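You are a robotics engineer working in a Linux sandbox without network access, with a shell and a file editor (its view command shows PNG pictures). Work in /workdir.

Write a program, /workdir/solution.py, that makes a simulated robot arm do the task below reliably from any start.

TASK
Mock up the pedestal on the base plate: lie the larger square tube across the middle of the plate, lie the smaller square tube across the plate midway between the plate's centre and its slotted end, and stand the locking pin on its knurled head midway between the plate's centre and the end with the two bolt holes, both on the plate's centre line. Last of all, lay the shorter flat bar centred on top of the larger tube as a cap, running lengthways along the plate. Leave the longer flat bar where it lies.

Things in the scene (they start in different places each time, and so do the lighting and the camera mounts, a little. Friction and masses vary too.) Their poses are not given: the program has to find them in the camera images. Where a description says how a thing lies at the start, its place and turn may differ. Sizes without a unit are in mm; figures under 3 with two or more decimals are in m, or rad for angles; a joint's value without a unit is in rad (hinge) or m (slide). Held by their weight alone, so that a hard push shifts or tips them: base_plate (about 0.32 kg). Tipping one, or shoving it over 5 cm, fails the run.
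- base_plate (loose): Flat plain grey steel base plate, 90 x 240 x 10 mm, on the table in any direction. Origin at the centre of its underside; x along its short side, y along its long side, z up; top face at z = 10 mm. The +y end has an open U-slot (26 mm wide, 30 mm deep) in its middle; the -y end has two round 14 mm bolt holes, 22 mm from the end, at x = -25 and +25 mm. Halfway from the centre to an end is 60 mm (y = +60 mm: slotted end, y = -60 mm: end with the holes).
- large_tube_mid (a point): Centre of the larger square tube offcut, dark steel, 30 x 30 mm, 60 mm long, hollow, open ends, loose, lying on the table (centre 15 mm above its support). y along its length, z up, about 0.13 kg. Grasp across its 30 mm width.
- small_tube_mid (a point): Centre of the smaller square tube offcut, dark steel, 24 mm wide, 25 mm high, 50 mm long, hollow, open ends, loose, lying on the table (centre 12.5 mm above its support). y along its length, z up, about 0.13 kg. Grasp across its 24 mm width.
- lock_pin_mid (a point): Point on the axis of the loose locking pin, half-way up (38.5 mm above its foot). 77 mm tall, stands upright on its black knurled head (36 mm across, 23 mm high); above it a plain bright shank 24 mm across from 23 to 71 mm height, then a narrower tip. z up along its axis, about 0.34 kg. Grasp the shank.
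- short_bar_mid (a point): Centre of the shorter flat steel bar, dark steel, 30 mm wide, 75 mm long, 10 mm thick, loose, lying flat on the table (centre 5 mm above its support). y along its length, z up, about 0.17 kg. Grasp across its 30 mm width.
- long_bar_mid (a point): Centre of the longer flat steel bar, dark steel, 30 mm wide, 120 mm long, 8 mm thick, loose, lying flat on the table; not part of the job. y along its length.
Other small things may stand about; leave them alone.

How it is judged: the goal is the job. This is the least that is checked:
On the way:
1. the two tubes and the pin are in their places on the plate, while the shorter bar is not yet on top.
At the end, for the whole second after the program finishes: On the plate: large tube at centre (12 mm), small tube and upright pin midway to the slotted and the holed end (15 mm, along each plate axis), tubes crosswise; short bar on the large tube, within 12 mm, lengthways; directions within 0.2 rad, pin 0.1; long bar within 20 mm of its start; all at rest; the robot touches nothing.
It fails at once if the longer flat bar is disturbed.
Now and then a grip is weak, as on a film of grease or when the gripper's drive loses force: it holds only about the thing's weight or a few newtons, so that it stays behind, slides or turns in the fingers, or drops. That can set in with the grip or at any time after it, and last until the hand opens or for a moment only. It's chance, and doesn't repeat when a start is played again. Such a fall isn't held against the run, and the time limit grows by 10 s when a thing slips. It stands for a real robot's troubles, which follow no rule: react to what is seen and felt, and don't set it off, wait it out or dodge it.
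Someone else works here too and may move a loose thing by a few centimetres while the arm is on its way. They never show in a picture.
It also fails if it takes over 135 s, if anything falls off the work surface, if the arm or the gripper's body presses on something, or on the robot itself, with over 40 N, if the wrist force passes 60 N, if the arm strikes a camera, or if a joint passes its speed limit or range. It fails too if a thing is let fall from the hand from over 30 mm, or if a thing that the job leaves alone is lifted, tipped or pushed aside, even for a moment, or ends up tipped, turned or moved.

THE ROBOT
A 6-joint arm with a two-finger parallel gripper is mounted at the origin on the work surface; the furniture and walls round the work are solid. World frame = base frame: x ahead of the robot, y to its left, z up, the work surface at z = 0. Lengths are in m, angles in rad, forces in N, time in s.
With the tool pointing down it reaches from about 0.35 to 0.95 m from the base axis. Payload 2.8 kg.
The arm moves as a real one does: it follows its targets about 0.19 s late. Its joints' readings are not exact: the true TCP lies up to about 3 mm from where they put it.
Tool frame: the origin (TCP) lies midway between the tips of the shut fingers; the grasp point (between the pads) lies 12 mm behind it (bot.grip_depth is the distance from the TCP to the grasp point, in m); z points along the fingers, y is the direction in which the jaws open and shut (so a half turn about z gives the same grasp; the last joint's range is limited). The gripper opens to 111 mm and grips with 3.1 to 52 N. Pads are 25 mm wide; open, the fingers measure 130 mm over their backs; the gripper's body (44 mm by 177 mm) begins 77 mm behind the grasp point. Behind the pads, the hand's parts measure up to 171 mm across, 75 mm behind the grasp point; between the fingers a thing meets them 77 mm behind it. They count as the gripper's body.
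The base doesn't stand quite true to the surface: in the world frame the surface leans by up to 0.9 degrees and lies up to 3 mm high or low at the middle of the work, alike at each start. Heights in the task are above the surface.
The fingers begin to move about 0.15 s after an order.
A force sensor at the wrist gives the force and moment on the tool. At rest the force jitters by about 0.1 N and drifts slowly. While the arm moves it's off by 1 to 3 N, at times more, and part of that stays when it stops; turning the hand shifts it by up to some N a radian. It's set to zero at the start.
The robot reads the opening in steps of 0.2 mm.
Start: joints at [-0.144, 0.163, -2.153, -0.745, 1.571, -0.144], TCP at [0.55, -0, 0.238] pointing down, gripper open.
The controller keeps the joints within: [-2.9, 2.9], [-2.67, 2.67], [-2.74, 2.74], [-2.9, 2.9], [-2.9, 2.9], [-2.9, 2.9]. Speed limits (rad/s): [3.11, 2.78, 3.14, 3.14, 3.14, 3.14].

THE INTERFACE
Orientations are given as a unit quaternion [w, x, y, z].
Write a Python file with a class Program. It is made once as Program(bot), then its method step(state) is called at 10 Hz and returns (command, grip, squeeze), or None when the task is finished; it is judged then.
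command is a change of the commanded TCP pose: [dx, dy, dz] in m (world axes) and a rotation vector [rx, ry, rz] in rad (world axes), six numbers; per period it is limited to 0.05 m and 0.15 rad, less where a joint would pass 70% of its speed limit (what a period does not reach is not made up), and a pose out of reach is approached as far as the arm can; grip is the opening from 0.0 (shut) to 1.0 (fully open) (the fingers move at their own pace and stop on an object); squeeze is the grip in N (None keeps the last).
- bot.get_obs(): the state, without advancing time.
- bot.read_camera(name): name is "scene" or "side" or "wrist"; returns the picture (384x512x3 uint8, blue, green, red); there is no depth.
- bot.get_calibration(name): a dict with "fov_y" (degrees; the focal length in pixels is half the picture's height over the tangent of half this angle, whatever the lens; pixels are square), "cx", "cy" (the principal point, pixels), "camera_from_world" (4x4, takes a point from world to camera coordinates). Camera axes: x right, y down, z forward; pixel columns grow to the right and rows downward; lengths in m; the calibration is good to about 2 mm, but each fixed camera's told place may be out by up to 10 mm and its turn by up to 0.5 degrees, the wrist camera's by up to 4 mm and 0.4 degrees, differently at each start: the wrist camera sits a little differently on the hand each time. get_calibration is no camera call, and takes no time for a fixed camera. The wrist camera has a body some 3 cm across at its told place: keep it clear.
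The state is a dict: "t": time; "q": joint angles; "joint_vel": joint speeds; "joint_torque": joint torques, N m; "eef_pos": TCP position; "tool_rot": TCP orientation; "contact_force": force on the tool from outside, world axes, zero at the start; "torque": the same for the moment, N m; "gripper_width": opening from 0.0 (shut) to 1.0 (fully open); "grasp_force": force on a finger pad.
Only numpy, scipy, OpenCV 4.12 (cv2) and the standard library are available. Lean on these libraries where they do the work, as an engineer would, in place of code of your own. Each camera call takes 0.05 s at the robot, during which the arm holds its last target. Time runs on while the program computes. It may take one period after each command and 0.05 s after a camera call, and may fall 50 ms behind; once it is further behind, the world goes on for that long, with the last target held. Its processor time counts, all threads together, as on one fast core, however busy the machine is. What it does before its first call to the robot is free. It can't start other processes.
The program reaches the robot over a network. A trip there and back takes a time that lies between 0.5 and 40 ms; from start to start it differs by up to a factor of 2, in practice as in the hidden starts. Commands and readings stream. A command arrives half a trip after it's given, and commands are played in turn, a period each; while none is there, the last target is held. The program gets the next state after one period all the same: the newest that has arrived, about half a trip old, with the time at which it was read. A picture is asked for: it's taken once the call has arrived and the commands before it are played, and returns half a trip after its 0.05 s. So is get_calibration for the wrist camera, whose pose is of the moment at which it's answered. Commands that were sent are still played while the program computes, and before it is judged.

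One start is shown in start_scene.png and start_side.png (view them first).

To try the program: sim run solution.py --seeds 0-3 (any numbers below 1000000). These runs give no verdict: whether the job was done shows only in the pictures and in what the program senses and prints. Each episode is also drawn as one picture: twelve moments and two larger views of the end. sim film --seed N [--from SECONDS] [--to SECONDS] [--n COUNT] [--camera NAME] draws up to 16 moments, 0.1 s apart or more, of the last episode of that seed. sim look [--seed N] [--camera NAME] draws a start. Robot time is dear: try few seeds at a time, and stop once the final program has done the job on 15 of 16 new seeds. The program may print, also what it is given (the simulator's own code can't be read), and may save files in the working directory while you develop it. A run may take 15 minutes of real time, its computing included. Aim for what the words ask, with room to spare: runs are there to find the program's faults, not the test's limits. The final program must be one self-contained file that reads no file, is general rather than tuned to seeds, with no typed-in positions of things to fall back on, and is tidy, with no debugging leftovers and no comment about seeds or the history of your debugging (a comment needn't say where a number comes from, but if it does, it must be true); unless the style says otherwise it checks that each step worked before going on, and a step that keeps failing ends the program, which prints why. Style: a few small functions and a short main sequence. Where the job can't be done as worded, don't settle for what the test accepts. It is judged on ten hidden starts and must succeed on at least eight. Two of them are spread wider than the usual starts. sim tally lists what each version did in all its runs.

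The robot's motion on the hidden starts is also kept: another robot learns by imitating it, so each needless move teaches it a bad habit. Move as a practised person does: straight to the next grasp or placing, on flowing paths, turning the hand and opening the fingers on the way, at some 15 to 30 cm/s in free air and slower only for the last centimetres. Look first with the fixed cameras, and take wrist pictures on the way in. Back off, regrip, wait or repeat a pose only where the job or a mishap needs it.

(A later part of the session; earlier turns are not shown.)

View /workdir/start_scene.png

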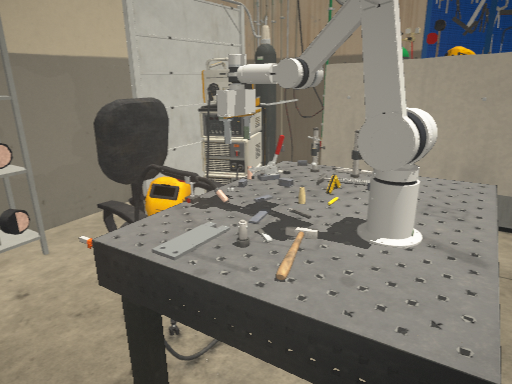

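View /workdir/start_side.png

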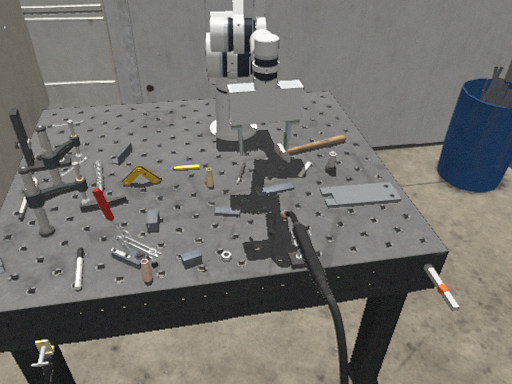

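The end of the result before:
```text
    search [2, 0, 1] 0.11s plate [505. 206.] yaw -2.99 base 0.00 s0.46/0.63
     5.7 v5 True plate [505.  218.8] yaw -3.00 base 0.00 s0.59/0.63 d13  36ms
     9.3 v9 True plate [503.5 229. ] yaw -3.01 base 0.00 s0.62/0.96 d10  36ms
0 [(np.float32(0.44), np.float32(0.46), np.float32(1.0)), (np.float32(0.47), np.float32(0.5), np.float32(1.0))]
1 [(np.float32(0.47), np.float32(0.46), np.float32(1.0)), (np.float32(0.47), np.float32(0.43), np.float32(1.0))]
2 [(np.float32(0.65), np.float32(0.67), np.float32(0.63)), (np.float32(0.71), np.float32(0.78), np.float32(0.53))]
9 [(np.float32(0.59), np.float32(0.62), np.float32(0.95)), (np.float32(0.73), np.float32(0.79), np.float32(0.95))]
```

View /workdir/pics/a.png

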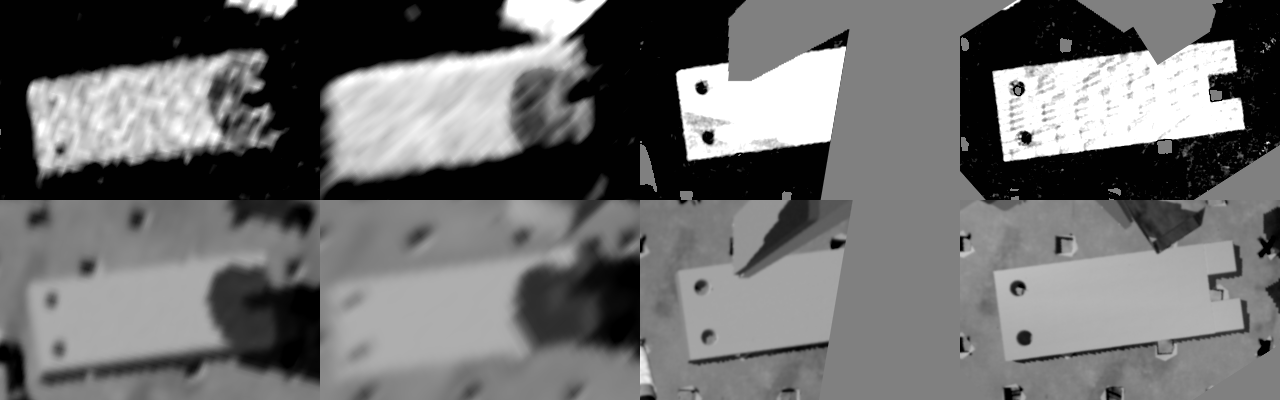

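```bash
cd /workdir && cat -n solution.py | sed -n 1,420p
```

```bash
cd /workdir && cat -n solution.py | sed -n 420,900p
```

```bash
cd /workdir && cat mkdev.py show.py margins.py v.py scores.py; cat inject.txt inject2.txt; ls log | wc -l; sim tally
```

```text
     1	"""Mock up the pedestal: two tubes and a pin on the base plate, then the short bar as a cap.
     2	
     3	Things are told from the table by their tint, which shadows hardly change, and are located by
     4	matching their drawn outlines against a top view of each picture. The fixed cameras give the first
     5	fix; wrist pictures taken on the way refine it and show whether anything has moved.
     6	"""
     7	from collections import Counter
     8	from copy import copy
     9	from dataclasses import dataclass, replace
    10	from itertools import combinations, product
    11	
    12	import cv2
    13	import numpy as np
    14	from numpy.lib.stride_tricks import sliding_window_view
    15	from scipy.ndimage import map_coordinates, maximum_filter
    16	from scipy.optimize import least_squares
    17	from scipy.spatial.transform import Rotation
    18	
    19	cv2.setNumThreads(1)
    20	
    21	# ---------------------------------------------------------------- the things
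    22	
    23	LARGE, SMALL, PIN, CAP = ORDER = ("large tube", "small tube", "pin", "short bar")
    24	LONG, PLATE = "long bar", "plate"
    25	STEEL = (LARGE, SMALL, CAP, LONG)
    26	SIZE = {LARGE: (.030, .060, .030), SMALL: (.024, .050, .025), PIN: (.024, .024, .077),
    27	        CAP: (.030, .075, .010), LONG: (.030, .120, .008), PLATE: (.090, .240, .010)}
    28	ALONG_PLATE = {LARGE: 0., SMALL: .06, PIN: -.06}
    29	PLATE_TOP = SIZE[PLATE][2]
    30	TUBE_TOP = PLATE_TOP + SIZE[LARGE][2]
    31	
    32	
    33	def table_z(xy):
    34	    """Height of the table as the arm reads it, calibrated by touching it with the fingertips."""
    35	    return .00224 * xy[0] - .00245 * xy[1] - .0030
    36	
    37	
    38	def wrap(angle, period=2 * np.pi):
    39	    return (angle + period / 2) % period - period / 2
    40	
    41	
    42	def heading(yaw):
    43	    return np.array([np.cos(yaw), np.sin(yaw)])
    44	
    45	
    46	def distance(a, b):
    47	    return np.hypot(a[0] - b[0], a[1] - b[1])
    48	
    49	
    50	@dataclass
    51	class Thing:
    52	    """A thing at rest, its middle above xy, on a support `base` above the table."""
    53	    name: str
    54	    xy: np.ndarray
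    55	    yaw: float = 0.
    56	    base: float = 0.
    57	    tipped: bool = False        # a pin on its side, or a tube on its end
    58	    score: float = 0.           # how well it matched what was seen of it, at most 1
    59	    seen: float = 0.            # the share of it that was in sight
    60	    weight: float = 0.          # of the close-up sightings that this pose rests on
    61	
    62	    @property
    63	    def tip_angle(self):
    64	        """About its x axis. A fallen pin slopes down from its head to its tip."""
    65	        return self.tipped * (np.pi / 2 + .12 * (self.name == PIN))
    66	
    67	    @property
    68	    def rot(self):
    69	        return Rotation.from_euler("ZX", [self.yaw, self.tip_angle])
    70	
    71	    @property
    72	    def extent(self):
    73	        width, length, height = SIZE[self.name]
    74	        if not self.tipped:
    75	            return width, length, height
    76	        return width, height, .032 if self.name == PIN else length
    77	
    78	    @property
    79	    def foot(self):
    80	        return table_z(self.xy) + self.base
    81	
    82	    @property
    83	    def top(self):
    84	        return self.foot + self.extent[2]
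    85	
    86	    @property
    87	    def middle(self):
    88	        return np.array([*self.xy, self.foot + self.extent[2] / 2])
    89	
    90	    @property
    91	    def symmetry(self):
    92	        """The turn after which it looks the same; 0 if it is round."""
    93	        if self.name == PIN:
    94	            return 2 * np.pi * self.tipped
    95	        return 2 * np.pi if self.name == PLATE else np.pi
    96	
    97	    def points(self, solid):
    98	        return self.rot.apply(solid) + self.middle
    99	
   100	    def covers(self, xy, margin=0.):
   101	        (cos, sin), (x, y) = heading(self.yaw), xy - self.xy
   102	        return (abs(cos * x + sin * y) < self.extent[0] / 2 + margin
   103	                and abs(cos * y - sin * x) < self.extent[1] / 2 + margin)
   104	
   105	
   106	def overlap(a, b):
   107	    return a.base == b.base and (a.covers(b.xy, .008) or b.covers(a.xy, .008))
   108	
   109	
   110	def fuse(known, found):
   111	    """Average a new sighting with earlier ones by how much each showed, unless the thing moved."""
   112	    weight, turn = found.seen ** 4, wrap(found.yaw - known.yaw, known.symmetry or np.pi)
   113	    if distance(found.xy, known.xy) > .012 or abs(turn) > .12:
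   114	        return replace(found, weight=weight)
   115	    total = weight + known.weight / 2
   116	    return replace(found, xy=known.xy + (found.xy - known.xy) * weight / total,
   117	                   yaw=known.yaw + turn * weight / total, weight=total)
   118	
   119	
   120	def support(name, xy, things):
   121	    """Height above the table of what a thing at xy would rest on."""
   122	    if name == PLATE or not things[PLATE].covers(xy):
   123	        return 0.
   124	    return TUBE_TOP if name == CAP and LARGE in things and things[LARGE].covers(xy) else PLATE_TOP
   125	
   126	
   127	def box(xs, ys, zs):
   128	    return np.array(list(product(xs, ys, zs)))
   129	
   130	
   131	def cylinder(radius, zs, x=0., y=0.):
   132	    return np.array([(*(radius * heading(k * np.pi / 8) + (x, y)), z) for k in range(16) for z in zs])
   133	
   134	
   135	# A model is a list of convex solids about the thing's middle, each marked as a kind of region.
   136	RIM, BODY, DARK, BRIGHT, SLOT = range(1, 6)
   137	MODEL = {name: [(BODY, box(*np.outer(SIZE[name], (-.5, .5))))] for name in STEEL}
   138	MODEL[PIN] = [(DARK, cylinder(.018, (-.0385, -.0155))),
   139	              (BODY, cylinder(.012, (-.0155, .0325))),
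   140	              (BRIGHT, np.vstack([cylinder(.012, (.0325,)), cylinder(.007, (.0385,))]))]
   141	MODEL[PLATE] = [(SLOT, box((-.013, .013), (.09, .12), (.005,))),
   142	                (BODY, box((-.045, .045), (-.12, .09), (-.005, .005))),
   143	                (BODY, box((-.045, -.013), (.09, .12), (-.005, .005))),
   144	                (BODY, box((.013, .045), (.09, .12), (-.005, .005))),
   145	                (DARK, cylinder(.007, (.005,), -.025, -.098)),
   146	                (DARK, cylinder(.007, (.005,), .025, -.098))]
   147	
   148	# What each region should show: its weights on the thing's own tint and on brightness.
   149	LOOK = {name: {BODY: (.5, 0), RIM: (-.5, 0)} for name in STEEL}
   150	LOOK[PIN] = {BODY: (.12, 0), DARK: (.12, -.3), BRIGHT: (0, .3), RIM: (-.24, 0)}
   151	FALLEN_PIN_LOOK = {BODY: (.22, .25), DARK: (.1, -.25), RIM: (-.32, 0)}
   152	LOOK[PLATE] = {BODY: (.42, .06), RIM: (-.34, -.02), SLOT: (-.05, 0), DARK: (0, -.04)}
   153	BLUENESS = {LARGE: .055, SMALL: .065, CAP: .08, LONG: .08}   # log(blue / red) against the table
   154	GOOD_MATCH = {**dict.fromkeys(STEEL, .55), PIN: .37, PLATE: .4}
   155	
   156	# ---------------------------------------------------------------- seeing
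   157	
   158	WORK_AREA = np.array([[.18, -.52], [.76, .52]])     # corners of the searched part of the table
   159	SHADOW = np.float32([-.55, .014, .006])              # what a shadow does to a View's colours
   160	FULL_OPENING = .111
   161	
   162	
   163	def projection(calibration):
   164	    focal = 192 / np.tan(np.radians(calibration["fov_y"]) / 2)
   165	    lens = np.array([[focal, 0, calibration["cx"]], [0, focal, calibration["cy"]], [0, 0, 1]])
   166	    return lens @ np.array(calibration["camera_from_world"])[:3]
   167	
   168	
   169	def project(matrix, points):
   170	    pixels = points @ matrix[:, :3].T + matrix[:, 3]
   171	    return pixels[:, :2] / pixels[:, 2:]
   172	
   173	
   174	def paint(image, points, value):
   175	    hull = cv2.convexHull(np.round(points * 16).astype(np.int32))
   176	    cv2.fillConvexPoly(image, hull, value, shift=4)
   177	
   178	
   179	def log_colour(picture):
   180	    return cv2.log(cv2.GaussianBlur(picture.astype(np.float32), (0, 0), .8) + 1)
   181	
   182	
   183	def ramp(values, low, high):
   184	    return np.clip((values - low) * (2 / (high - low)) - 1, -1, 1)
   185	
   186	
   187	def table_colour(samples):
   188	    """The colour of the lit table, among samples that also hold shadows and things."""
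   189	    lit = samples[samples[:, 0] > np.percentile(samples[:, 0], 70) - .35]
   190	    return np.median(lit[np.abs(lit[:, 1] - np.percentile(lit[:, 1], 35)) < .025], axis=0)
   191	
   192	
   193	class View:
   194	    """A picture as brightness, blueness and greenness against the table, with its camera."""
   195	
   196	    def __init__(self, picture, matrix, clear=None):
   197	        self.matrix = matrix
   198	        self.eye = -np.linalg.solve(matrix[:, :3], matrix[:, 3])
   199	        self.clear = np.ones(picture.shape[:2], np.float32) if clear is None else clear
   200	        mix = np.array([[1 / 3, 1 / 3, 1 / 3], [1, 0, -1], [0, 1, -1]])
   201	        self.colour = cv2.transform(log_colour(picture), mix)
   202	        colour, clear = self.top_view(WORK_AREA.mean(0), 0., .004, (146, 260))
   203	        self.colour -= table_colour(colour[clear > .99])
   204	        self.colour[..., 1:] -= np.clip(self.colour[..., :1] / SHADOW[0], 0, 1) * SHADOW[1:]
   205	
   206	    def singling_out(self, thing, others):
   207	        """The same view with the other things blanked out, but for where the thing lies on them."""
   208	        mask = np.ones_like(self.clear)
   209	        under = [other for other in others if other.base < thing.base]
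   210	        over = [other for other in others if other.base >= thing.base]
   211	        for shown in (*under, thing, *over):
   212	            for _, solid in MODEL[shown.name]:
   213	                points = shown.points(1.08 * solid)
   214	                if np.all(points @ self.matrix[2, :3] + self.matrix[2, 3] > .05):
   215	                    paint(mask, project(self.matrix, points), float(shown is thing))
   216	        view = copy(self)
   217	        view.clear = self.clear * mask
   218	        return view
   219	
   220	    def top_view(self, centre, z, cell, shape):
   221	        """Resample onto a level grid: rows run along x, columns along y."""
   222	        corner = centre - cell * (np.array(shape) - 1) / 2
   223	        grid = np.array([[0, cell, corner[0]], [cell, 0, corner[1]], [0, 0, z], [0, 0, 1]])
   224	        flags = cv2.INTER_LINEAR | cv2.WARP_INVERSE_MAP
   225	        return [cv2.warpPerspective(image, self.matrix @ grid, tuple(shape[::-1]), flags=flags)
   226	                for image in (self.colour, self.clear)]
   227	
   228	    def evidence(self, thing, cell, shape):
   229	        """Top view of (has this thing's tint, is bright), each from -1 to 1, and 0 if hidden."""
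   230	        colour, clear = self.top_view(thing.xy, thing.middle[2], cell, shape)
   231	        light, blue, green = cv2.split(colour)
   232	        if thing.name == PLATE:
   233	            tint = ramp(blue + green + .05 * np.clip(light, -.1, .3), .015, .065)
   234	            tint *= (blue < .09) & (blue > -.1)
   235	        elif thing.name == PIN:
   236	            tint = np.minimum(ramp(-blue, 0, .03), ramp(blue, -.14, -.09))
   237	        elif thing.base:
   238	            tint = ramp(blue - green, .016, .62 * BLUENESS[thing.name])
   239	        else:
   240	            tint = ramp(blue / BLUENESS[thing.name], .3, .75)
   241	        bright = ramp(light, -1, .7) if thing.name == PIN else ramp(light, -.45, .45)
   242	        return cv2.merge([tint * clear, bright * clear]), clear
   243	
   244	    def regions(self, thing, cell):
   245	        """The thing drawn as this camera would show it on the top view, with a rim around it."""
   246	        middle, rot, outlines = thing.middle, thing.rot.as_matrix(), []
   247	        for _, solid in MODEL[thing.name]:
   248	            rays = solid @ rot.T + middle - self.eye
   249	            flat = self.eye[:2] + rays[:, :2] * (middle[2] - self.eye[2]) / rays[:, 2:]
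   250	            outlines.append((flat - thing.xy)[:, ::-1] / cell)
   251	        rim = round((.012 if thing.name == PLATE else .006) / cell)
   252	        half = np.abs(np.vstack(outlines)).max(0).astype(int) + rim + 1
   253	        labels = np.zeros(2 * half[::-1] + 1, np.uint8)
   254	        for (label, _), outline in zip(MODEL[thing.name], outlines):
   255	            paint(labels, outline + half, label)
   256	        disc = cv2.getStructuringElement(cv2.MORPH_ELLIPSE, (2 * rim + 1, 2 * rim + 1))
   257	        labels[(cv2.dilate(labels, disc) > 0) & (labels == 0)] = RIM
   258	        return labels
   259	
   260	    def match(self, guess, reach, turns, cell, ignore=()):
   261	        """The best pose within `reach` of the guess, turned by one of `turns`."""
   262	        steps = int(np.ceil(reach / cell))
   263	        drawings = [self.regions(replace(guess, yaw=guess.yaw + turn), cell) for turn in turns]
   264	        shape = np.max([labels.shape for labels in drawings], axis=0) + 2 * steps
   265	        evidence, clear = self.evidence(guess, cell, shape)
   266	        away = np.hypot(*np.mgrid[-steps:steps + 1, -steps:steps + 1]) * cell
   267	        fits = []
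   268	        for turn, labels in zip(turns, drawings):
   269	            corner = (shape - labels.shape) // 2 - steps
   270	            crop = evidence[corner[0]:shape[0] - corner[0], corner[1]:shape[1] - corner[1]]
   271	            windows = sliding_window_view(crop, (*labels.shape, 2))
   272	            scores = np.einsum("ijkabc,abc->ij", windows, template(guess, labels, ignore))
   273	            scores -= .2 * away + .005 * abs(turn)
   274	            at = np.array(np.unravel_index(np.argmax(scores), scores.shape))
   275	            fits.append((scores.max(), turn, labels, at - steps, corner + at))
   276	        _, turn, labels, shift, (row, col) = max(fits, key=lambda fit: fit[0])
   277	        weights = template(guess, labels)
   278	        window = np.s_[row:row + labels.shape[0], col:col + labels.shape[1]]
   279	        seen = np.average(clear[window], weights=np.abs(weights).sum(2))
   280	        return replace(guess, xy=guess.xy + shift * cell, yaw=guess.yaw + turn, seen=seen,
   281	                       score=(weights * evidence[window]).sum() / max(seen, .4))
   282	
   283	    def rough(self, guess, reach, swing=np.pi):
   284	        """A coarse match within `reach` and `swing` of the guess."""
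   285	        step, cell = (.13, .005) if guess.name == PLATE else (.26, .003)
   286	        count = round(min(swing, guess.symmetry / 2) / step)
   287	        return self.match(guess, reach, step * np.arange(-count, count + 1), cell)
   288	
   289	    def fine(self, guess):
   290	        """A fine match close to the guess. The rim would bias it where an edge is hidden."""
   291	        step, cell = (.03, .0016) if guess.name == PLATE else (.065, .001)
   292	        for steps, turns in ((6, np.arange(-2, 3)), (2, np.arange(-1, 2) / 3)):
   293	            turns = step * turns if guess.symmetry else [0.]
   294	            guess = self.match(guess, steps * cell, turns, cell, ignore=(RIM, SLOT))
   295	        return guess
   296	
   297	    def spots(self, name):
   298	        """Places on the table that are worth a closer look for this thing."""
   299	        cell = .004
   300	        shape = np.round((WORK_AREA[1] - WORK_AREA[0]) / cell).astype(int) + 1
   301	        evidence, clear = self.evidence(Thing(name, WORK_AREA.mean(0)), cell, shape)
   302	        if name == PIN:
   303	            return WORK_AREA[0] + cell * (9 + 18 * np.argwhere(clear[9::18, 9::18] > .5))
   304	        tint = cv2.GaussianBlur(evidence[..., 0], (0, 0), (.035 if name == PLATE else .01) / cell)
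   305	        peaks = np.argwhere((tint == maximum_filter(tint, 13)) & (tint > .05))
   306	        return WORK_AREA[0] + cell * peaks[np.argsort(-tint[tuple(peaks.T)])][:14]
   307	
   308	
   309	def template(thing, labels, ignore=()):
   310	    """Weights for each cell of a drawing; a region's weight is shared out over its area."""
   311	    areas = np.maximum(np.bincount(labels.ravel(), minlength=SLOT + 1), 1)
   312	    weights = np.zeros((SLOT + 1, 2), np.float32)
   313	    for label, look in (FALLEN_PIN_LOOK if thing.name == PIN and thing.tipped else LOOK[thing.name]).items():
   314	        if label not in ignore:
   315	            weights[label] = np.array(look) / areas[label]
   316	    return weights[labels]
   317	
   318	
   319	def candidates(view, names, known, lost_at):
   320	    """Rough matches for the named things wherever the view hints at them."""
   321	    for spot, name in product(view.spots(names[0]), names):
   322	        if np.hypot(*spot) < .3:
   323	            continue
   324	        may_have_tipped = name != CAP and lost_at is not None and distance(spot, lost_at) < .25
   325	        for tipped in {False, may_have_tipped}:
   326	            guess = Thing(name, spot, base=support(name, spot, known), tipped=tipped)
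   327	            found = view.rough(guess, .04 if name in (PLATE, LONG, PIN) else .02)
   328	            if found.seen > .6 and found.score > .7 * GOOD_MATCH[name]:
   329	                yield replace(found, base=support(name, found.xy, known))
   330	
   331	
   332	def second_opinions(found, views):
   333	    """Score a match by all views that show its place, and take its pose from the best of them."""
   334	    checks = [(view.fine(view.rough(found, .024, .2)), trust) for view, trust in views]
   335	    checks = [(check, trust) for check, trust in checks if check.seen > .65] or [(found, 1)]
   336	    score = np.average([check.score for check, _ in checks], weights=[trust for _, trust in checks])
   337	    best = next((c for c, trust in checks if trust >= 1 and c.score > .8 * found.score), found)
   338	    return replace(best, score=score)
   339	
   340	
   341	def search(names, known, wrist, side, scene, lost_at=None):
   342	    """The best placing of the named things in which none overlaps another or a known part."""
   343	    parts = [thing for name, thing in known.items() if name not in (*names, PLATE)]
   344	    matches = [m for view in (side, wrist) for m in candidates(view, names, known, lost_at)]
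   345	    distinct = []
   346	    for m in sorted(matches, key=lambda m: -m.score):
   347	        rivals = [d for d in distinct if (d.name, d.tipped) == (m.name, m.tipped)]
   348	        long_bars = [d for d in distinct if d.name == LONG and d.covers(m.xy)]
   349	        if len(rivals) < 4 and not any(overlap(m, t) for t in rivals + long_bars + parts):
   350	            distinct.append(m)
   351	    rated = [second_opinions(m, [(wrist, 2), (side, 1), (scene, .5)]) for m in distinct]
   352	    placings = (things for things in product(*([m for m in rated if m.name == n] for n in names))
   353	                if not any(overlap(a, b) for a, b in combinations(things, 2)))
   354	    best = max(placings, key=lambda things: sum(t.score for t in things), default=())
   355	    return {t.name: t for t in best if t.score > .8 * GOOD_MATCH[t.name]}
   356	
   357	
   358	def calibrate_wrist(picture, mount):
   359	    """Correct the wrist camera's place on the open hand from where it sees the green pads end."""
   360	    tips = np.array([[.0093, .0579, -.001], [.0093, -.0579, -.001]])
   361	    green = log_colour(picture) @ [-.5, 1, -.5]
   362	    pads = (green - np.median(green) > .09).astype(np.uint8)
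   363	    seen = []
   364	    for u, v in project(mount, tips).astype(int) - 25:
   365	        _, labels = cv2.connectedComponents(pads[v:v + 50, u:u + 50])
   366	        rows, cols = np.nonzero(np.isin(labels, labels[-1][labels[-1] > 0]))
   367	        if not len(rows):
   368	            return mount
   369	        seen.append((u + cols[rows <= rows.min() + 2].mean(), v + rows.min()))
   370	    shift = least_squares(lambda s: (project(mount, tips + s) - seen).ravel(), np.zeros(3)).x
   371	    return np.c_[mount[:, :3], mount @ [*shift, 1]] if np.linalg.norm(shift) < .009 else mount
   372	
   373	
   374	def past_the_hand(mount, opening, load=None):
   375	    """Mask of the wrist picture: 1 where neither the hand nor its load blocks the view."""
   376	    clear = np.ones((384, 512), np.float32)
   377	    for side in (-1, 1):
   378	        finger = np.array([(x, side * (opening / 2 + y), z) for x in (-.013, .012) for y, z in
   379	                           ((-.001, .001), (.008, .001), (-.001, -.085), (.018, -.085))])
   380	        paint(clear, project(mount, finger), 0)
   381	    clear[int(project(mount, np.array([[.015, 0, -.078]]))[0, 1]):] = 0
   382	    if load is not None:
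   383	        paint(clear, project(mount, load), 0)
   384	    return clear
   385	
   386	
   387	# ---------------------------------------------------------------- moving
   388	# A pose of the hand is (x, y, z, yaw, pitch about the jaws' axis).
   389	
   390	PERIOD = .1
   391	SPEED, CLIMB, ACCELERATION = .28, .22, .9   # m/s across, m/s up and down, m/s^2
   392	CRUISE = .145                               # fingertip height that clears the clutter
   393	INNER_REACH = .405                          # nearer to the base than this, the hand has to lean
   394	WRIST_HEIGHT = .28                          # of the wrist above the fingertips
   395	SQUEEZE = 15.
   396	PICTURE_AGE = .053                          # s from a picture to the first state after it
   397	
   398	
   399	def hand_rotation(pose):
   400	    radius = np.hypot(*pose[:2])
   401	    lean = max(INNER_REACH - radius, 0) / WRIST_HEIGHT * np.array([-pose[1], pose[0], 0]) / radius
   402	    return Rotation.from_rotvec(lean) * Rotation.from_euler("ZYX", [pose[3], pose[4], np.pi])
   403	
   404	
   405	def last_joint(pose):
   406	    """Roughly the angle of the arm's last joint at this pose."""
   407	    return np.arctan2(pose[1], pose[0]) - .18 - pose[3]
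   408	
   409	
   410	def measured_rotation(state):
   411	    return Rotation.from_quat(np.roll(state["tool_rot"], -1))
   412	
   413	
   414	def frame(rot, position):
   415	    return np.vstack([np.c_[rot.as_matrix(), position], [0, 0, 0, 1]])
   416	
   417	
   418	def braking_speed(way):
   419	    """The highest speed from which one can still stop within this way."""
   420	    half_step = ACCELERATION * PERIOD / 2
```

```text
   420	    half_step = ACCELERATION * PERIOD / 2
   421	    return min(np.sqrt(2 * ACCELERATION * way + half_step ** 2) - half_step, way / PERIOD)
   422	
   423	
   424	def limit(vector, most):
   425	    return vector * min(1, most / max(np.linalg.norm(vector), 1e-12))
   426	
   427	
   428	class Arm:
   429	    """Steers the commanded pose along smooth arches: up, across and down onto a goal."""
   430	    ACROSS = [0, 1, 3, 4]
   431	    SCALE = np.array([1, 1, .21, .42])      # m per rad, to pace turning and tilting like travel
   432	
   433	    def __init__(self, state):
   434	        self.state = state
   435	        self.pose = np.array([*state["eef_pos"], measured_rotation(state).as_euler("ZYX")[0], 0])
   436	        self.velocity, self.climb = np.zeros(4), 0.
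   437	        self.target = self.pose[:3], hand_rotation(self.pose)       # as the controller has it
   438	        self.opening = FULL_OPENING
   439	
   440	    @property
   441	    def width(self):
   442	        return self.state["gripper_width"] * FULL_OPENING
   443	
   444	    @property
   445	    def push(self):
   446	        return self.state["contact_force"][2]
   447	
   448	    def offset(self, goal):
   449	        """How far the goal is in everything but height."""
   450	        return np.linalg.norm((goal - self.pose)[self.ACROSS] * self.SCALE)
   451	
   452	    def at(self, goal):
   453	        return self.offset(goal) < 2e-4 and abs(goal[2] - self.pose[2]) < 2e-4
   454	
   455	    def command(self, pose):
   456	        position, rot = self.target
   457	        shift = limit(pose[:3] - position, .04)
   458	        spin = limit((hand_rotation(pose) * rot.inv()).as_rotvec(), .145)
   459	        self.pose, self.target = pose, (position + shift, Rotation.from_rotvec(spin) * rot)
   460	        return [*shift, *spin], self.opening / FULL_OPENING, SQUEEZE
   461	
   462	    def hold(self, sink=0.):
   463	        self.velocity, self.climb = np.zeros(4), 0.
   464	        return self.command(self.pose - [0, 0, sink, 0, 0])
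   465	
   466	    def toward(self, goal, cruise=CRUISE):
   467	        """One period's move. Sideways travel waits for height, and the descent for the travel."""
   468	        offset, most_change = self.offset(goal), 1.2 * ACCELERATION * PERIOD
   469	        arch = np.clip((offset - .005) / .045, 0, 1) ** .4
   470	        rise = goal[2] + max(cruise - goal[2], 0) * arch - self.pose[2]
   471	        freedom = np.clip(1 - (rise - .02) / .055, 0, 1) ** 2
   472	        velocity = limit((goal - self.pose)[self.ACROSS] * self.SCALE / PERIOD,
   473	                         min(SPEED * freedom, braking_speed(offset)))
   474	        climb = min(CLIMB, braking_speed(abs(rise)))
   475	        if rise < 0:
   476	            climb = -min(climb, .015 + 3.2 * (self.pose[2] - goal[2]))
   477	        self.velocity += limit(velocity - self.velocity, most_change)
   478	        self.climb += np.clip(climb - self.climb, -most_change, most_change)
   479	        pose = self.pose.copy()
   480	        pose[self.ACROSS] += self.velocity * PERIOD / self.SCALE
   481	        pose[2] += self.climb * PERIOD
   482	        return self.command(pose)
   483	
   484	    def move(self, goal, cruise=CRUISE):
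   485	        while not self.at(goal):
   486	            yield self.toward(goal, cruise)
   487	        self.pose = goal.copy()
   488	
   489	    def resync(self):
   490	        """At rest: notice if the controller has cut commands short, so that they are made up."""
   491	        position, rot = self.state["eef_pos"], measured_rotation(self.state)
   492	        if (np.linalg.norm(position - self.target[0]) > .008
   493	                or (rot * self.target[1].inv()).magnitude() > .015):
   494	            self.target = position, rot
   495	
   496	    def yaws(self, yaw, step):
   497	        """The yaws within a turn of the hand's that differ from the given one by whole steps."""
   498	        nearest = self.pose[3] + wrap(yaw - self.pose[3], step)
   499	        count = round(np.pi / step)
   500	        return nearest + step * np.arange(-count, count + 1)
   501	
   502	    def effort(self, pose):
   503	        """The turning it takes to get to a pose, and much more if the arm shouldn't go there."""
   504	        lean = np.sign(pose[4]) * heading(pose[3])
   505	        wrist_low = lean @ pose[:2] < -.35 * np.hypot(*pose[:2])
   506	        # A leaning hand has the most room away from the middle of the table.
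   507	        return (abs(pose[3] - self.pose[3]) - 3 * lean[1] * np.sign(pose[1])
   508	                + 100 * (abs(last_joint(pose)) > 2.4 or wrist_low))
   509	
   510	
   511	# ---------------------------------------------------------------- the job
   512	
   513	TIP_HEIGHT = {LARGE: .008, SMALL: .006, PIN: .033, CAP: .002}   # fingertips above the part's foot
   514	JAW_PLAY = .018
   515	TRIES = 5
   516	
   517	
   518	@dataclass
   519	class Grip:
   520	    part: Thing         # as it lay when it was grasped
   521	    yaw: float          # of the hand at that time
   522	    pitch: float
   523	    middle: np.ndarray  # of the part, in the tool frame
   524	    turn: float         # for a fallen pin that has to be turned round before it can be righted
   525	
   526	    @property
   527	    def cruise(self):
   528	        """The pin hangs further below the fingertips than the other parts."""
   529	        return CRUISE + .025 * (self.part.name == PIN)
   530	
   531	
   532	def turn_round(pin, pose):
   533	    """The turn that points a fallen pin's tip away from the base, as far as the last joint allows."""
   534	    turns = [turn for turn in (-np.pi, -2.6, 2.6, np.pi) if abs(last_joint(pose) - turn) < 2.65]
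   535	    return max(turns, key=lambda turn: heading(pin.yaw + turn - np.pi / 2) @ pin.xy)
   536	
   537	
   538	class Mishap(Exception):
   539	    """A part is not where it should be, and has to be looked for near `xy`."""
   540	
   541	    def __init__(self, name, xy, what):
   542	        super().__init__(f"the {name} {what}")
   543	        self.name, self.xy = name, xy
   544	
   545	
   546	class GiveUp(Exception):
   547	    """The job can't be finished."""
   548	
   549	
   550	class Program:
   551	    def __init__(self, bot):
   552	        self.bot = bot
   553	        self.cameras = {name: projection(bot.get_calibration(name)) for name in ("side", "scene")}
   554	        self.arm = Arm(bot.get_obs())
   555	        self.things = {}
   556	        self.mount = None       # projection from the tool frame into the wrist picture
   557	        self.load = None        # outline of the held part, in the tool frame
   558	        self.job = self.run()
   559	
   560	    def step(self, state):
   561	        self.arm.state = state
   562	        try:
   563	            return next(self.job, None)
   564	        except GiveUp as reason:
   565	            print(f"Giving up: {reason}.")
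   566	            return None
   567	
   568	    def run(self):
   569	        self.first_look()
   570	        tries = Counter()
   571	        while name := self.next_part():
   572	            tries[name] += 1
   573	            if tries[name] > TRIES:
   574	                raise GiveUp(f"the {name} is still not in place after {TRIES} tries")
   575	            try:
   576	                yield from self.approach(name)
   577	                grip = yield from self.grasp(name)
   578	                yield from self.carry(name, grip)
   579	                yield from self.set_down(name, grip)
   580	                yield from self.withdraw(name)
   581	            except Mishap as mishap:
   582	                print(f"At {self.arm.state['t']:.1f} s {mishap}.")
   583	                yield from self.look_for(mishap.name, mishap.xy)
   584	        yield from self.arm.move(self.above(self.arm.pose))
   585	        print("The pedestal is built.")
   586	
   587	    # ------------------------------------------------------------ what is where
   588	
   589	    def first_look(self):
   590	        fixed = self.fixed_views()
   591	        picture = self.bot.read_camera("wrist")
   592	        told = projection(self.bot.get_calibration("wrist"))
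   593	        state = self.bot.get_obs()
   594	        hand = frame(measured_rotation(state), state["eef_pos"])
   595	        self.mount = calibrate_wrist(picture, told @ hand)
   596	        clear = past_the_hand(self.mount, FULL_OPENING)
   597	        wrist = View(picture, self.mount @ np.linalg.inv(hand), clear)
   598	        for names in ((PLATE,), STEEL, (PIN,)):
   599	            self.things.update(search(names, self.things, wrist, *fixed))
   600	            missing = [name for name in names if name not in self.things and name != LONG]
   601	            if missing:
   602	                raise GiveUp(f"can't see the {' or the '.join(missing)}")
   603	
   604	    def fixed_views(self):
   605	        return [View(self.bot.read_camera(name), matrix) for name, matrix in self.cameras.items()]
   606	
   607	    def wrist_view(self):
   608	        """A wrist picture, with the hand's pose interpolated to the moment it was taken."""
   609	        before = self.bot.get_obs()
   610	        picture = self.bot.read_camera("wrist")
   611	        after = self.bot.get_obs()
   612	        back = min(PICTURE_AGE / max(after["t"] - before["t"], 1e-3), 1)
   613	        rot = measured_rotation(after)
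   614	        rot = Rotation.from_rotvec(back * (measured_rotation(before) * rot.inv()).as_rotvec()) * rot
   615	        hand = frame(rot, back * before["eef_pos"] + (1 - back) * after["eef_pos"])
   616	        opening = FULL_OPENING * (before["gripper_width"] + after["gripper_width"]) / 2
   617	        clear = past_the_hand(self.mount, opening, self.load)
   618	        return View(picture, self.mount @ np.linalg.inv(hand), clear)
   619	
   620	    def in_sight(self, name):
   621	        """The share of the thing that a wrist picture taken now would show."""
   622	        thing, state = self.things[name], self.arm.state
   623	        points = thing.points(box(*np.outer(SIZE[name], (-.45, 0, .45))))
   624	        pixels = project(self.mount, measured_rotation(state).inv().apply(points - state["eef_pos"]))
   625	        clear = past_the_hand(self.mount, self.arm.width, self.load)
   626	        return map_coordinates(clear, pixels.T[::-1], order=0).mean()
   627	
   628	    def others(self, name):
   629	        return [thing for other, thing in self.things.items() if other not in (name, PLATE)]
   630	
   631	    def refresh(self, name, view):
   632	        """Update a thing from a wrist view: True if seen, None if hidden, False if it's gone."""
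   633	        known, good = self.things[name], GOOD_MATCH[name]
   634	        enough = .4 if name == PLATE else .55
   635	        view = view.singling_out(known, self.others(name))
   636	        found = view.fine(known)
   637	        if found.seen < enough:
   638	            return None
   639	        if found.score < good + .18 or distance(found.xy, known.xy) > .006:
   640	            moved = view.fine(view.rough(known, .06, .8 if name == PLATE else np.pi))
   641	            if moved.seen > enough and moved.score > found.score + .03:
   642	                found = replace(moved, base=support(name, moved.xy, self.things))
   643	        if found.score < good:
   644	            return False if found.seen > .8 else None
   645	        self.things[name] = fuse(known, found)
   646	        return True
   647	
   648	    def confirm(self, name, view):
   649	        """Refresh a part, which must not have gone missing."""
   650	        if self.refresh(name, view) is False:
   651	            raise Mishap(name, self.things[name].xy, "is not where it should be")
   652	
   653	    def confirm_kind(self, name, view):
   654	        """From afar the steel parts can be mistaken for one another; close up they can't."""
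   655	        part = self.things[name]
   656	        if name == PIN or part.base or part.tipped or part.weight < .25:
   657	            return
   658	        for other in self.others(name):
   659	            if other.name in STEEL and not other.base:
   660	                rival = view.fine(view.rough(replace(part, name=other.name), .02, .3))
   661	                if rival.seen > .7 and rival.score > part.score + .05:
   662	                    self.things[other.name] = rival
   663	                    raise Mishap(name, other.xy, f"turns out to be the {other.name}")
   664	
   665	    def place_for(self, name):
   666	        """Where the part belongs, going by where the plate and the large tube are."""
   667	        plate = self.things[PLATE]
   668	        if name == CAP:
   669	            return Thing(CAP, self.things[LARGE].xy, plate.yaw, TUBE_TOP)
   670	        across = plate.yaw + np.pi / 2
   671	        return Thing(name, plate.xy + ALONG_PLATE[name] * heading(across), across, PLATE_TOP)
   672	
   673	    def in_place(self, name):
   674	        part, place = self.things[name], self.place_for(name)
   675	        askew = name != PIN and abs(wrap(part.yaw - place.yaw, np.pi)) > .14
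   676	        return (not part.tipped and not askew and part.base == place.base
   677	                and distance(part.xy, place.xy) < (.009 if name in (LARGE, CAP) else .012))
   678	
   679	    def next_part(self):
   680	        return next((name for name in ORDER if not self.in_place(name)), None)
   681	
   682	    # ------------------------------------------------------------ where the hand goes
   683	
   684	    def above(self, pose, height=CRUISE):
   685	        return np.array([*pose[:2], height, self.arm.pose[3], 0])
   686	
   687	    def finger_floor(self, name, pose):
   688	        """The lowest the fingertips can go at this pose without landing on another thing."""
   689	        across = (SIZE[name][0] + JAW_PLAY) / 2
   690	        corners = box((-.012, 0, .012), (-across - .009, -across, across, across + .009), (0,))
   691	        spots = pose[:2] + hand_rotation(pose).apply(corners)[:, :2]
   692	        return max((thing.top + .002 for thing in (self.things[PLATE], *self.others(name))
   693	                    if any(thing.covers(spot) for spot in spots)), default=-np.inf)
   694	
   695	    def grasp_options(self, part):
   696	        """Yield (pose, penalty). A tipped part is taken aslant, so that it can be righted."""
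   697	        along = part.yaw + np.pi / 2
   698	        if part.name == PIN and not part.tipped:
   699	            for yaw in self.arm.yaws(self.things[PLATE].yaw, np.pi / 2):
   700	                crosswise = abs(wrap(yaw - self.things[PLATE].yaw, np.pi)) > 1
   701	                yield np.array([*part.xy, part.foot + TIP_HEIGHT[PIN], yaw, 0]), 2 * crosswise
   702	            return
   703	        for yaw in self.arm.yaws(along, np.pi):
   704	            if not part.tipped:
   705	                for shift in (0, -.015, .015):
   706	                    xy = part.xy + shift * heading(along)
   707	                    yield np.array([*xy, part.foot + TIP_HEIGHT[part.name], yaw, 0]), 20 * abs(shift)
   708	            elif part.name == PIN:
   709	                xy, pitch = part.xy - .004 * heading(along), -np.cos(yaw - along) * part.tip_angle / 2
   710	                yield np.array([*xy, part.foot + .012, yaw, pitch]), 0
   711	                yield np.array([*xy, part.foot + .004, yaw, 0]), 20
   712	            else:
   713	                for pitch in (-np.pi / 4, np.pi / 4):
   714	                    yield np.array([*part.middle, yaw, pitch]), 0
   715	
   716	    def grasp_pose(self, name):
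   717	        rated = []
   718	        for pose, penalty in self.grasp_options(self.things[name]):
   719	            blocked = max(self.finger_floor(name, pose) - pose[2], 0)
   720	            rated.append((self.arm.effort(pose) + penalty + 500 * blocked, pose + [0, 0, blocked, 0, 0]))
   721	        return min(rated, key=lambda option: option[0])[1]
   722	
   723	    def destination(self, name, grip):
   724	        if grip.turn:
   725	            return replace(grip.part, yaw=grip.part.yaw + grip.turn)
   726	        return self.place_for(name)
   727	
   728	    def release_pose(self, name, grip):
   729	        place = self.destination(name, grip)
   730	        step = np.pi / 2 if name == PIN and grip.pitch else np.pi
   731	        yaws = [grip.yaw + grip.turn] if grip.turn else self.arm.yaws(place.yaw + np.pi / 2, step)
   732	        pose = min((np.array([*place.middle, yaw, -grip.pitch]) for yaw in yaws), key=self.arm.effort)
   733	        pose[:3] -= hand_rotation(pose).apply(grip.middle)
   734	        return pose
   735	
   736	    # ------------------------------------------------------------ the steps
   737	
   738	    def approach(self, name):
   739	        """Go down around the part, looking at it on the way in and again just above it."""
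   740	        arm = self.arm
   741	        arm.opening = SIZE[name][0] + JAW_PLAY
   742	        goal, cruise, sighted = self.grasp_pose(name), CRUISE, False
   743	        for _ in range(TRIES):
   744	            hover = max(self.things[name].top, goal[2]) + .04
   745	            yield arm.toward(goal, cruise)
   746	            while not (close := arm.offset(goal) < .005 and arm.pose[2] < hover):
   747	                if not sighted and .01 < arm.offset(goal) < .1 and self.in_sight(name) > .95:
   748	                    break
   749	                yield arm.toward(goal, cruise)
   750	            view = self.wrist_view()
   751	            self.confirm(name, view)
   752	            if not sighted:
   753	                self.confirm_kind(name, view)
   754	            aim, goal, sighted = goal, self.grasp_pose(name), True
   755	            cruise = hover if close and arm.offset(goal) < .07 else CRUISE
   756	            if close and distance(goal, aim) < .02:
   757	                yield from arm.move(goal, cruise)
   758	                return
   759	        raise Mishap(name, goal[:2], "does not keep still")
   760	
   761	    def grasp(self, name):
   762	        arm, part = self.arm, self.things[name]
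   763	        arm.opening = 0.
   764	        for _ in range(8):
   765	            yield arm.hold()
   766	            if arm.state["grasp_force"] > .6 * SQUEEZE:
   767	                break
   768	        arm.resync()
   769	        if abs(arm.width - SIZE[name][0]) > .004:
   770	            raise Mishap(name, part.xy, "is not between the fingers")
   771	        to_tool, tips = measured_rotation(arm.state).inv(), arm.state["eef_pos"]
   772	        outline = part.points(1.15 * np.vstack([solid for _, solid in MODEL[name]]))
   773	        self.load = to_tool.apply(outline - tips)
   774	        turn = turn_round(part, arm.pose) if part.tipped and not arm.pose[4] else 0.
   775	        return Grip(part, *arm.pose[3:], to_tool.apply(part.middle - tips) * [1, 0, 1], turn)
   776	
   777	    def feel(self, name):
   778	        state = self.arm.state
   779	        if state["grasp_force"] < .5 and self.arm.width < SIZE[name][0] - .004:
   780	            raise Mishap(name, state["eef_pos"][:2], "has slipped from the fingers")
   781	
   782	    def carry(self, name, grip):
   783	        """Take the part toward its place until the plate comes into sight, and look at it."""
   784	        arm, goal = self.arm, self.release_pose(name, grip)
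   785	        while arm.offset(goal) > .02:
   786	            if arm.pose[2] > CRUISE - .02 and arm.offset(goal) < .1 and self.in_sight(PLATE) > .7:
   787	                break
   788	            self.feel(name)
   789	            yield arm.toward(goal, grip.cruise)
   790	        if self.in_sight(PLATE) > .3:
   791	            view = self.wrist_view()
   792	            self.refresh(PLATE, view)
   793	            if name == CAP:
   794	                self.refresh(LARGE, view)
   795	
   796	    def set_down(self, name, grip):
   797	        """Lower the part until it is felt to bear, and let go."""
   798	        arm, place = self.arm, self.destination(name, grip)
   799	        goal = self.release_pose(name, grip) - [0, 0, .001, 0, 0]
   800	        free = arm.push
   801	        while not arm.at(goal) and (arm.push < free + 8 or arm.offset(goal) > .005):
   802	            self.feel(name)
   803	            yield arm.toward(goal, grip.cruise)
   804	        for _ in range(2):
   805	            yield arm.hold(.0005 * (arm.push < free + 4))
   806	        while arm.push < free + 4 and arm.pose[2] > goal[2] - place.base - .005:
   807	            self.feel(name)
   808	            yield arm.hold(.0006)
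   809	        arm.opening = SIZE[name][0] + .014
   810	        yield arm.hold(min(arm.pose[2] - arm.state["eef_pos"][2] + .0005, 0))
   811	        for _ in range(8):
   812	            if arm.width > SIZE[name][0] + .002:
   813	                break
   814	            yield arm.hold()
   815	        arm.resync()
   816	        self.load, self.things[name] = None, replace(place, weight=0.)
   817	
   818	    def withdraw(self, name):
   819	        """Rise toward the next part, and check on the way what stands on the plate."""
   820	        arm, following = self.arm, self.next_part()
   821	        goal = self.grasp_pose(following) if following else self.above(arm.pose)
   822	        goal[2] = CRUISE
   823	        while arm.pose[2] < CRUISE - .02:
   824	            yield arm.toward(goal)
   825	        view = self.wrist_view()
   826	        self.refresh(PLATE, view)
   827	        if not self.refresh(name, view):
   828	            raise Mishap(name, self.things[name].xy, "can't be seen where it was put")
   829	        for other in self.others(name):
   830	            if other.base:
   831	                self.confirm(other.name, view)
   832	
   833	    def look_for(self, name, xy):
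   834	        """Search for a lost part from over where it was lost, and then from higher up."""
   835	        self.load = None
   836	        self.arm.opening = SIZE[name][0] + JAW_PLAY
   837	        for height in (CRUISE + .02, .28):
   838	            yield from self.arm.move(self.above(xy, height))
   839	            for _ in range(2):
   840	                yield self.arm.hold()
   841	            wrist = self.wrist_view()
   842	            self.refresh(PLATE, wrist)
   843	            found = search((name,), self.things, wrist, *self.fixed_views(), xy)
   844	            self.arm.state = self.bot.get_obs()
   845	            self.arm.resync()
   846	            if found:
   847	                self.things.update(found)
   848	                return
   849	        raise GiveUp(f"can't find the {name} any more")
```

```text
import sys
extra=open(sys.argv[1]).read() if len(sys.argv)>1 else ''
open('dev.py','w').write(open('solution.py').read()+'''

import pickle, time, os
def fmt(t): return f"{t.name} {np.round(t.xy*1000,1)} yaw {wrap(t.yaw):.2f} base {t.base:.2f}{' TIPPED' if t.tipped else ''} s{t.score:.2f}/{t.seen:.2f}"
_View=View
class View(_View):
    def __init__(s,picture,matrix,clear=None):
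        super().__init__(picture,matrix,clear); s.id=len(REC['views']); REC['views'].append((picture,matrix,None if clear is None else clear.astype('u1')))
REC=dict(views=[],refresh=[],states=[],search=[])
_search=search
def search(names,known,*a,**k):
    t=time.process_time(); r=_search(names,known,*a,**k)
    print('search',[v.id for v in a[:3]],f'{time.process_time()-t:.2f}s',' | '.join(map(fmt,r.values())))
    REC['search'].append((names,{n:dict(vars(t)) for n,t in known.items()},[v.id for v in a[:3]],a[3:]))
    return r
_P=Program
class Program(_P):
    def __init__(s,bot):
        for v in REC.values(): v.clear()
        super().__init__(bot); s.tag=f'{time.time_ns()%10**12//10**4}'; print('log',s.tag); s.saved=0
    def refresh(s,name,view,*a):
        k=s.things[name]; t=time.process_time(); r=super().refresh(name,view,*a); n=s.things[name]
        REC['refresh'].append((view.id,dict(vars(k)),dict(vars(n)),r))
        e=''
        if name in ORDER and n.base: p=s.place_for(name); e=f"err {np.round((n.xy-p.xy)*1000,1)} {wrap(n.yaw-p.yaw,np.pi):.2f}"
        print(f" {s.arm.state['t']:.1f} v{view.id} {r} {'' if n is not k else 'KEPT '}{fmt(n)} d{np.hypot(*(n.xy-k.xy))*1000:.0f} {e} {(time.process_time()-t)*1000:.0f}ms")
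        return r
    def step(s,st):
        REC['states'].append((st,s.arm.pose.copy(),s.arm.opening))
        try: r=super().step(st)
        except Exception:
            import traceback; print(traceback.format_exc()); r=None
        with open(f'/workdir/log/{s.tag}.pkl','ab') as f:
            n=getattr(s,'n',None) or {k:0 for k in REC}
            pickle.dump({k:v[n[k]:] for k,v in REC.items()},f); s.n={k:len(v) for k,v in REC.items()}
        return r
'''+extra)
import sys,pickle,cv2,numpy as np
from solution import *
def load(tag):
    R={}
    with open(f'log/{tag}.pkl','rb') as f:
        while 1:
            try: d=pickle.load(f)
            except EOFError: break
            for k,v in d.items(): R.setdefault(k,[]).extend(v)
    return R
def view(R,i):
    p,m,c=R['views'][i]; return View(p,m,None if c is None else c.astype('f4'))
def draw(im,m,t,col):
    for _,s in MODEL[t.name]:
        p=project(m,t.rot.apply(s)+t.middle); cv2.polylines(im,[cv2.convexHull(p.round().astype('i4'))],True,col)
def sheet(ims,n=4):
    ims=ims+[ims[0]*0]*(-len(ims)%n); return np.vstack([np.hstack(ims[i:i+n]) for i in range(0,len(ims),n)])
if __name__=='__main__':
    R=load(sys.argv[1]); ids=[int(a) for a in sys.argv[2:]] or range(3,len(R['views'])); ims=[]
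    for i in ids:
        p,m,c=R['views'][i]; im=p.copy()
        if c is not None: cv2.drawContours(im,cv2.findContours(c,1,1)[0],-1,(255,0,0))
        for j,k,n,r in R['refresh']:
            if j==i: draw(im,m,Thing(**n),(0,255,0) if r else (0,0,255))
        cv2.putText(im,str(i),(5,20),0,.7,(255,255,255),2); ims.append(im)
    cv2.imwrite('pics/a.png',sheet(ims))
from show import *
import glob,solution,tv
tv.View=View
sets=[]
for i,d in enumerate(tv.D): V=tv.views(d); sets.append((f'D{i}',V['wrist'],V['side'],V['scene']))
seen=set()
for f in sorted(glob.glob('log/[0-9]*.pkl')):
    R=load(f[4:-4]); key=tuple(R['views'][0][1].ravel().round(4))
    if key in seen or any(np.allclose(R['views'][0][1],s[2].matrix) for s in sets): continue
    seen.add(key); sets.append((f[4:-4],view(R,2),view(R,0),view(R,1)))
so=solution.second_opinions; L=[]
def f(m,v): r=so(m,v); L.append(r); return r
solution.second_opinions=f
for tag,*V in sets:
    k={}; L.clear(); o=[]
    for names in ((PLATE,),STEEL,(PIN,)): k.update(search(names,k,*V))
    for n,t in k.items():
        free=[r.score for r in L if r.name==n and (distance(r.xy,t.xy)>.04) and not any(overlap(r,x) for x in k.values() if x.name!=PLATE)]
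        o.append(f"{n[:7]} {t.score:.2f}/{max(free,default=0):.2f}")
    t=k[PLATE]; fl=V[1].fine(V[1].rough(replace(t,yaw=t.yaw+np.pi),.02,.1)).score/V[1].fine(V[1].rough(t,.02,.1)).score
    print(tag,*o,f'flip {fl:.2f}')
from tv import D,views
from solution import *
import solution,tv,time
tv.View=View
for i,d in enumerate(D):
    V=views(d); k={}; t=time.process_time()
    for names in ((PLATE,),STEEL,(PIN,)): k.update(search(names,k,V['wrist'],V['side'],V['scene']))
    print(i,f'{time.process_time()-t:.1f}',' | '.join(f"{t.name[:7]} {t.xy.round(2)} {wrap(t.yaw):.1f} s{t.score:.2f}" for t in k.values()))
from show import *
import glob,collections
out=collections.defaultdict(list)
for f in sorted(glob.glob('log/[0-9]*.pkl')):
    tag=f[4:-4]
    if tag in('2331973','78850796','56617991'): continue
    R=load(tag); P=Program.__new__(Program); P.things={}; cache={}
    for a in R['search'][:3]: P.things.update({n:Thing(**t) for n,t in a[1].items()})
    seq=R['refresh']
    for j,k,n,r in seq:
        for jj,kk,nn,rr in seq:
            if jj==j: P.things[nn['name']]=Thing(**nn)
        t=Thing(**n)
        if j not in cache: cache={j:view(R,j)}
        others=[o for o in P.others(t.name) if o.name!=PIN or o.base]
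        m=cache[j].singling_out(t,others).fine(t)
        if m.seen>.6 and (r or t.base>.03): out[t.name,t.base>0,t.tipped].append((m.score,distance(m.xy,t.xy)*1000,tag,j))
for k,v in out.items():
    s=np.array([x[0] for x in v]); d=np.array([x[1] for x in v]); print(k,len(s),np.percentile(s,[0,5,25,50]).round(2),'shift',np.percentile(d,[50,90,100]).round(1),min(v)[2:])

_Q=Program
class Program(_Q):
    """Test only: let go of chosen parts once, in the middle of the carry."""
    def feel(s,name):
        s.__dict__.setdefault('done',{})
        if name in DROP and s.arm.pose[2]>.13:
            n=s.done[name]=s.done.get(name,0)+1
            if n==DROP[name]: s.arm.opening=.05; print('INJECT drop',name)
            if n==DROP[name]+2: s.arm.opening=0.
        super().feel(name)
DROP={LARGE:3,SMALL:2,CAP:2}

_Q=Program
class Program(_Q):
    """Test only: put each part down off its place the first time."""
    def release_pose(s,name,grip):
        s.__dict__.setdefault('first',{}); p=super().release_pose(name,grip)
        if s.first.setdefault(name,grip) is grip: p[:2]+=.016*heading(s.things[PLATE].yaw)
        return p
23
versions 1-1: 1 runs
version 2, probe.py: 11 runs, on seeds 1-11; peak wrist force 0 N, highest fall 0 mm, largest shift of a thing to be left alone 0 mm
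version 3, probe2.py: 1 runs, on seeds 0; peak wrist force 62 N, highest fall 0 mm, largest shift of a thing to be left alone 0 mm
version 4, probe2.py: 1 runs, on seeds 0; peak wrist force 32 N, highest fall 0 mm, largest shift of a thing to be left alone 0 mm
version 5, probe3.py: 4 runs, on seeds 1-4; peak wrist force 25 N, highest fall 0 mm, largest shift of a thing to be left alone 0 mm
version 6, dev.py: 2 runs, on seeds 0-1; peak wrist force 38 N, highest fall 4 mm, largest shift of a thing to be left alone 0 mm
version 7, dev.py: 4 runs, on seeds 1-4; peak wrist force 19 N, highest fall 0 mm, largest shift of a thing to be left alone 0 mm
version 8, dev.py: 1 runs, on seeds 5; peak wrist force 11 N, highest fall 101 mm, largest shift of a thing to be left alone 33 mm
version 9, dev.py: 3 runs, on seeds 5-7; peak wrist force 61 N, highest fall 111 mm, largest shift of a thing to be left alone 29 mm
version 10, dev.py: 3 runs, on seeds 8-10; peak wrist force 23 N, highest fall 95 mm, largest shift of a thing to be left alone 0 mm
version 11, dev.py: 6 runs, on seeds 12-17; peak wrist force 18 N, highest fall 0 mm, largest shift of a thing to be left alone 0 mm
version 12, dev.py: 2 runs, on seeds 18-19; peak wrist force 13 N, highest fall 112 mm, largest shift of a thing to be left alone 0 mm
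version 13, dev.py: 1 runs, on seeds 20; peak wrist force 14 N, highest fall 2 mm, largest shift of a thing to be left alone 0 mm
The program as it stands hasn't run.
```

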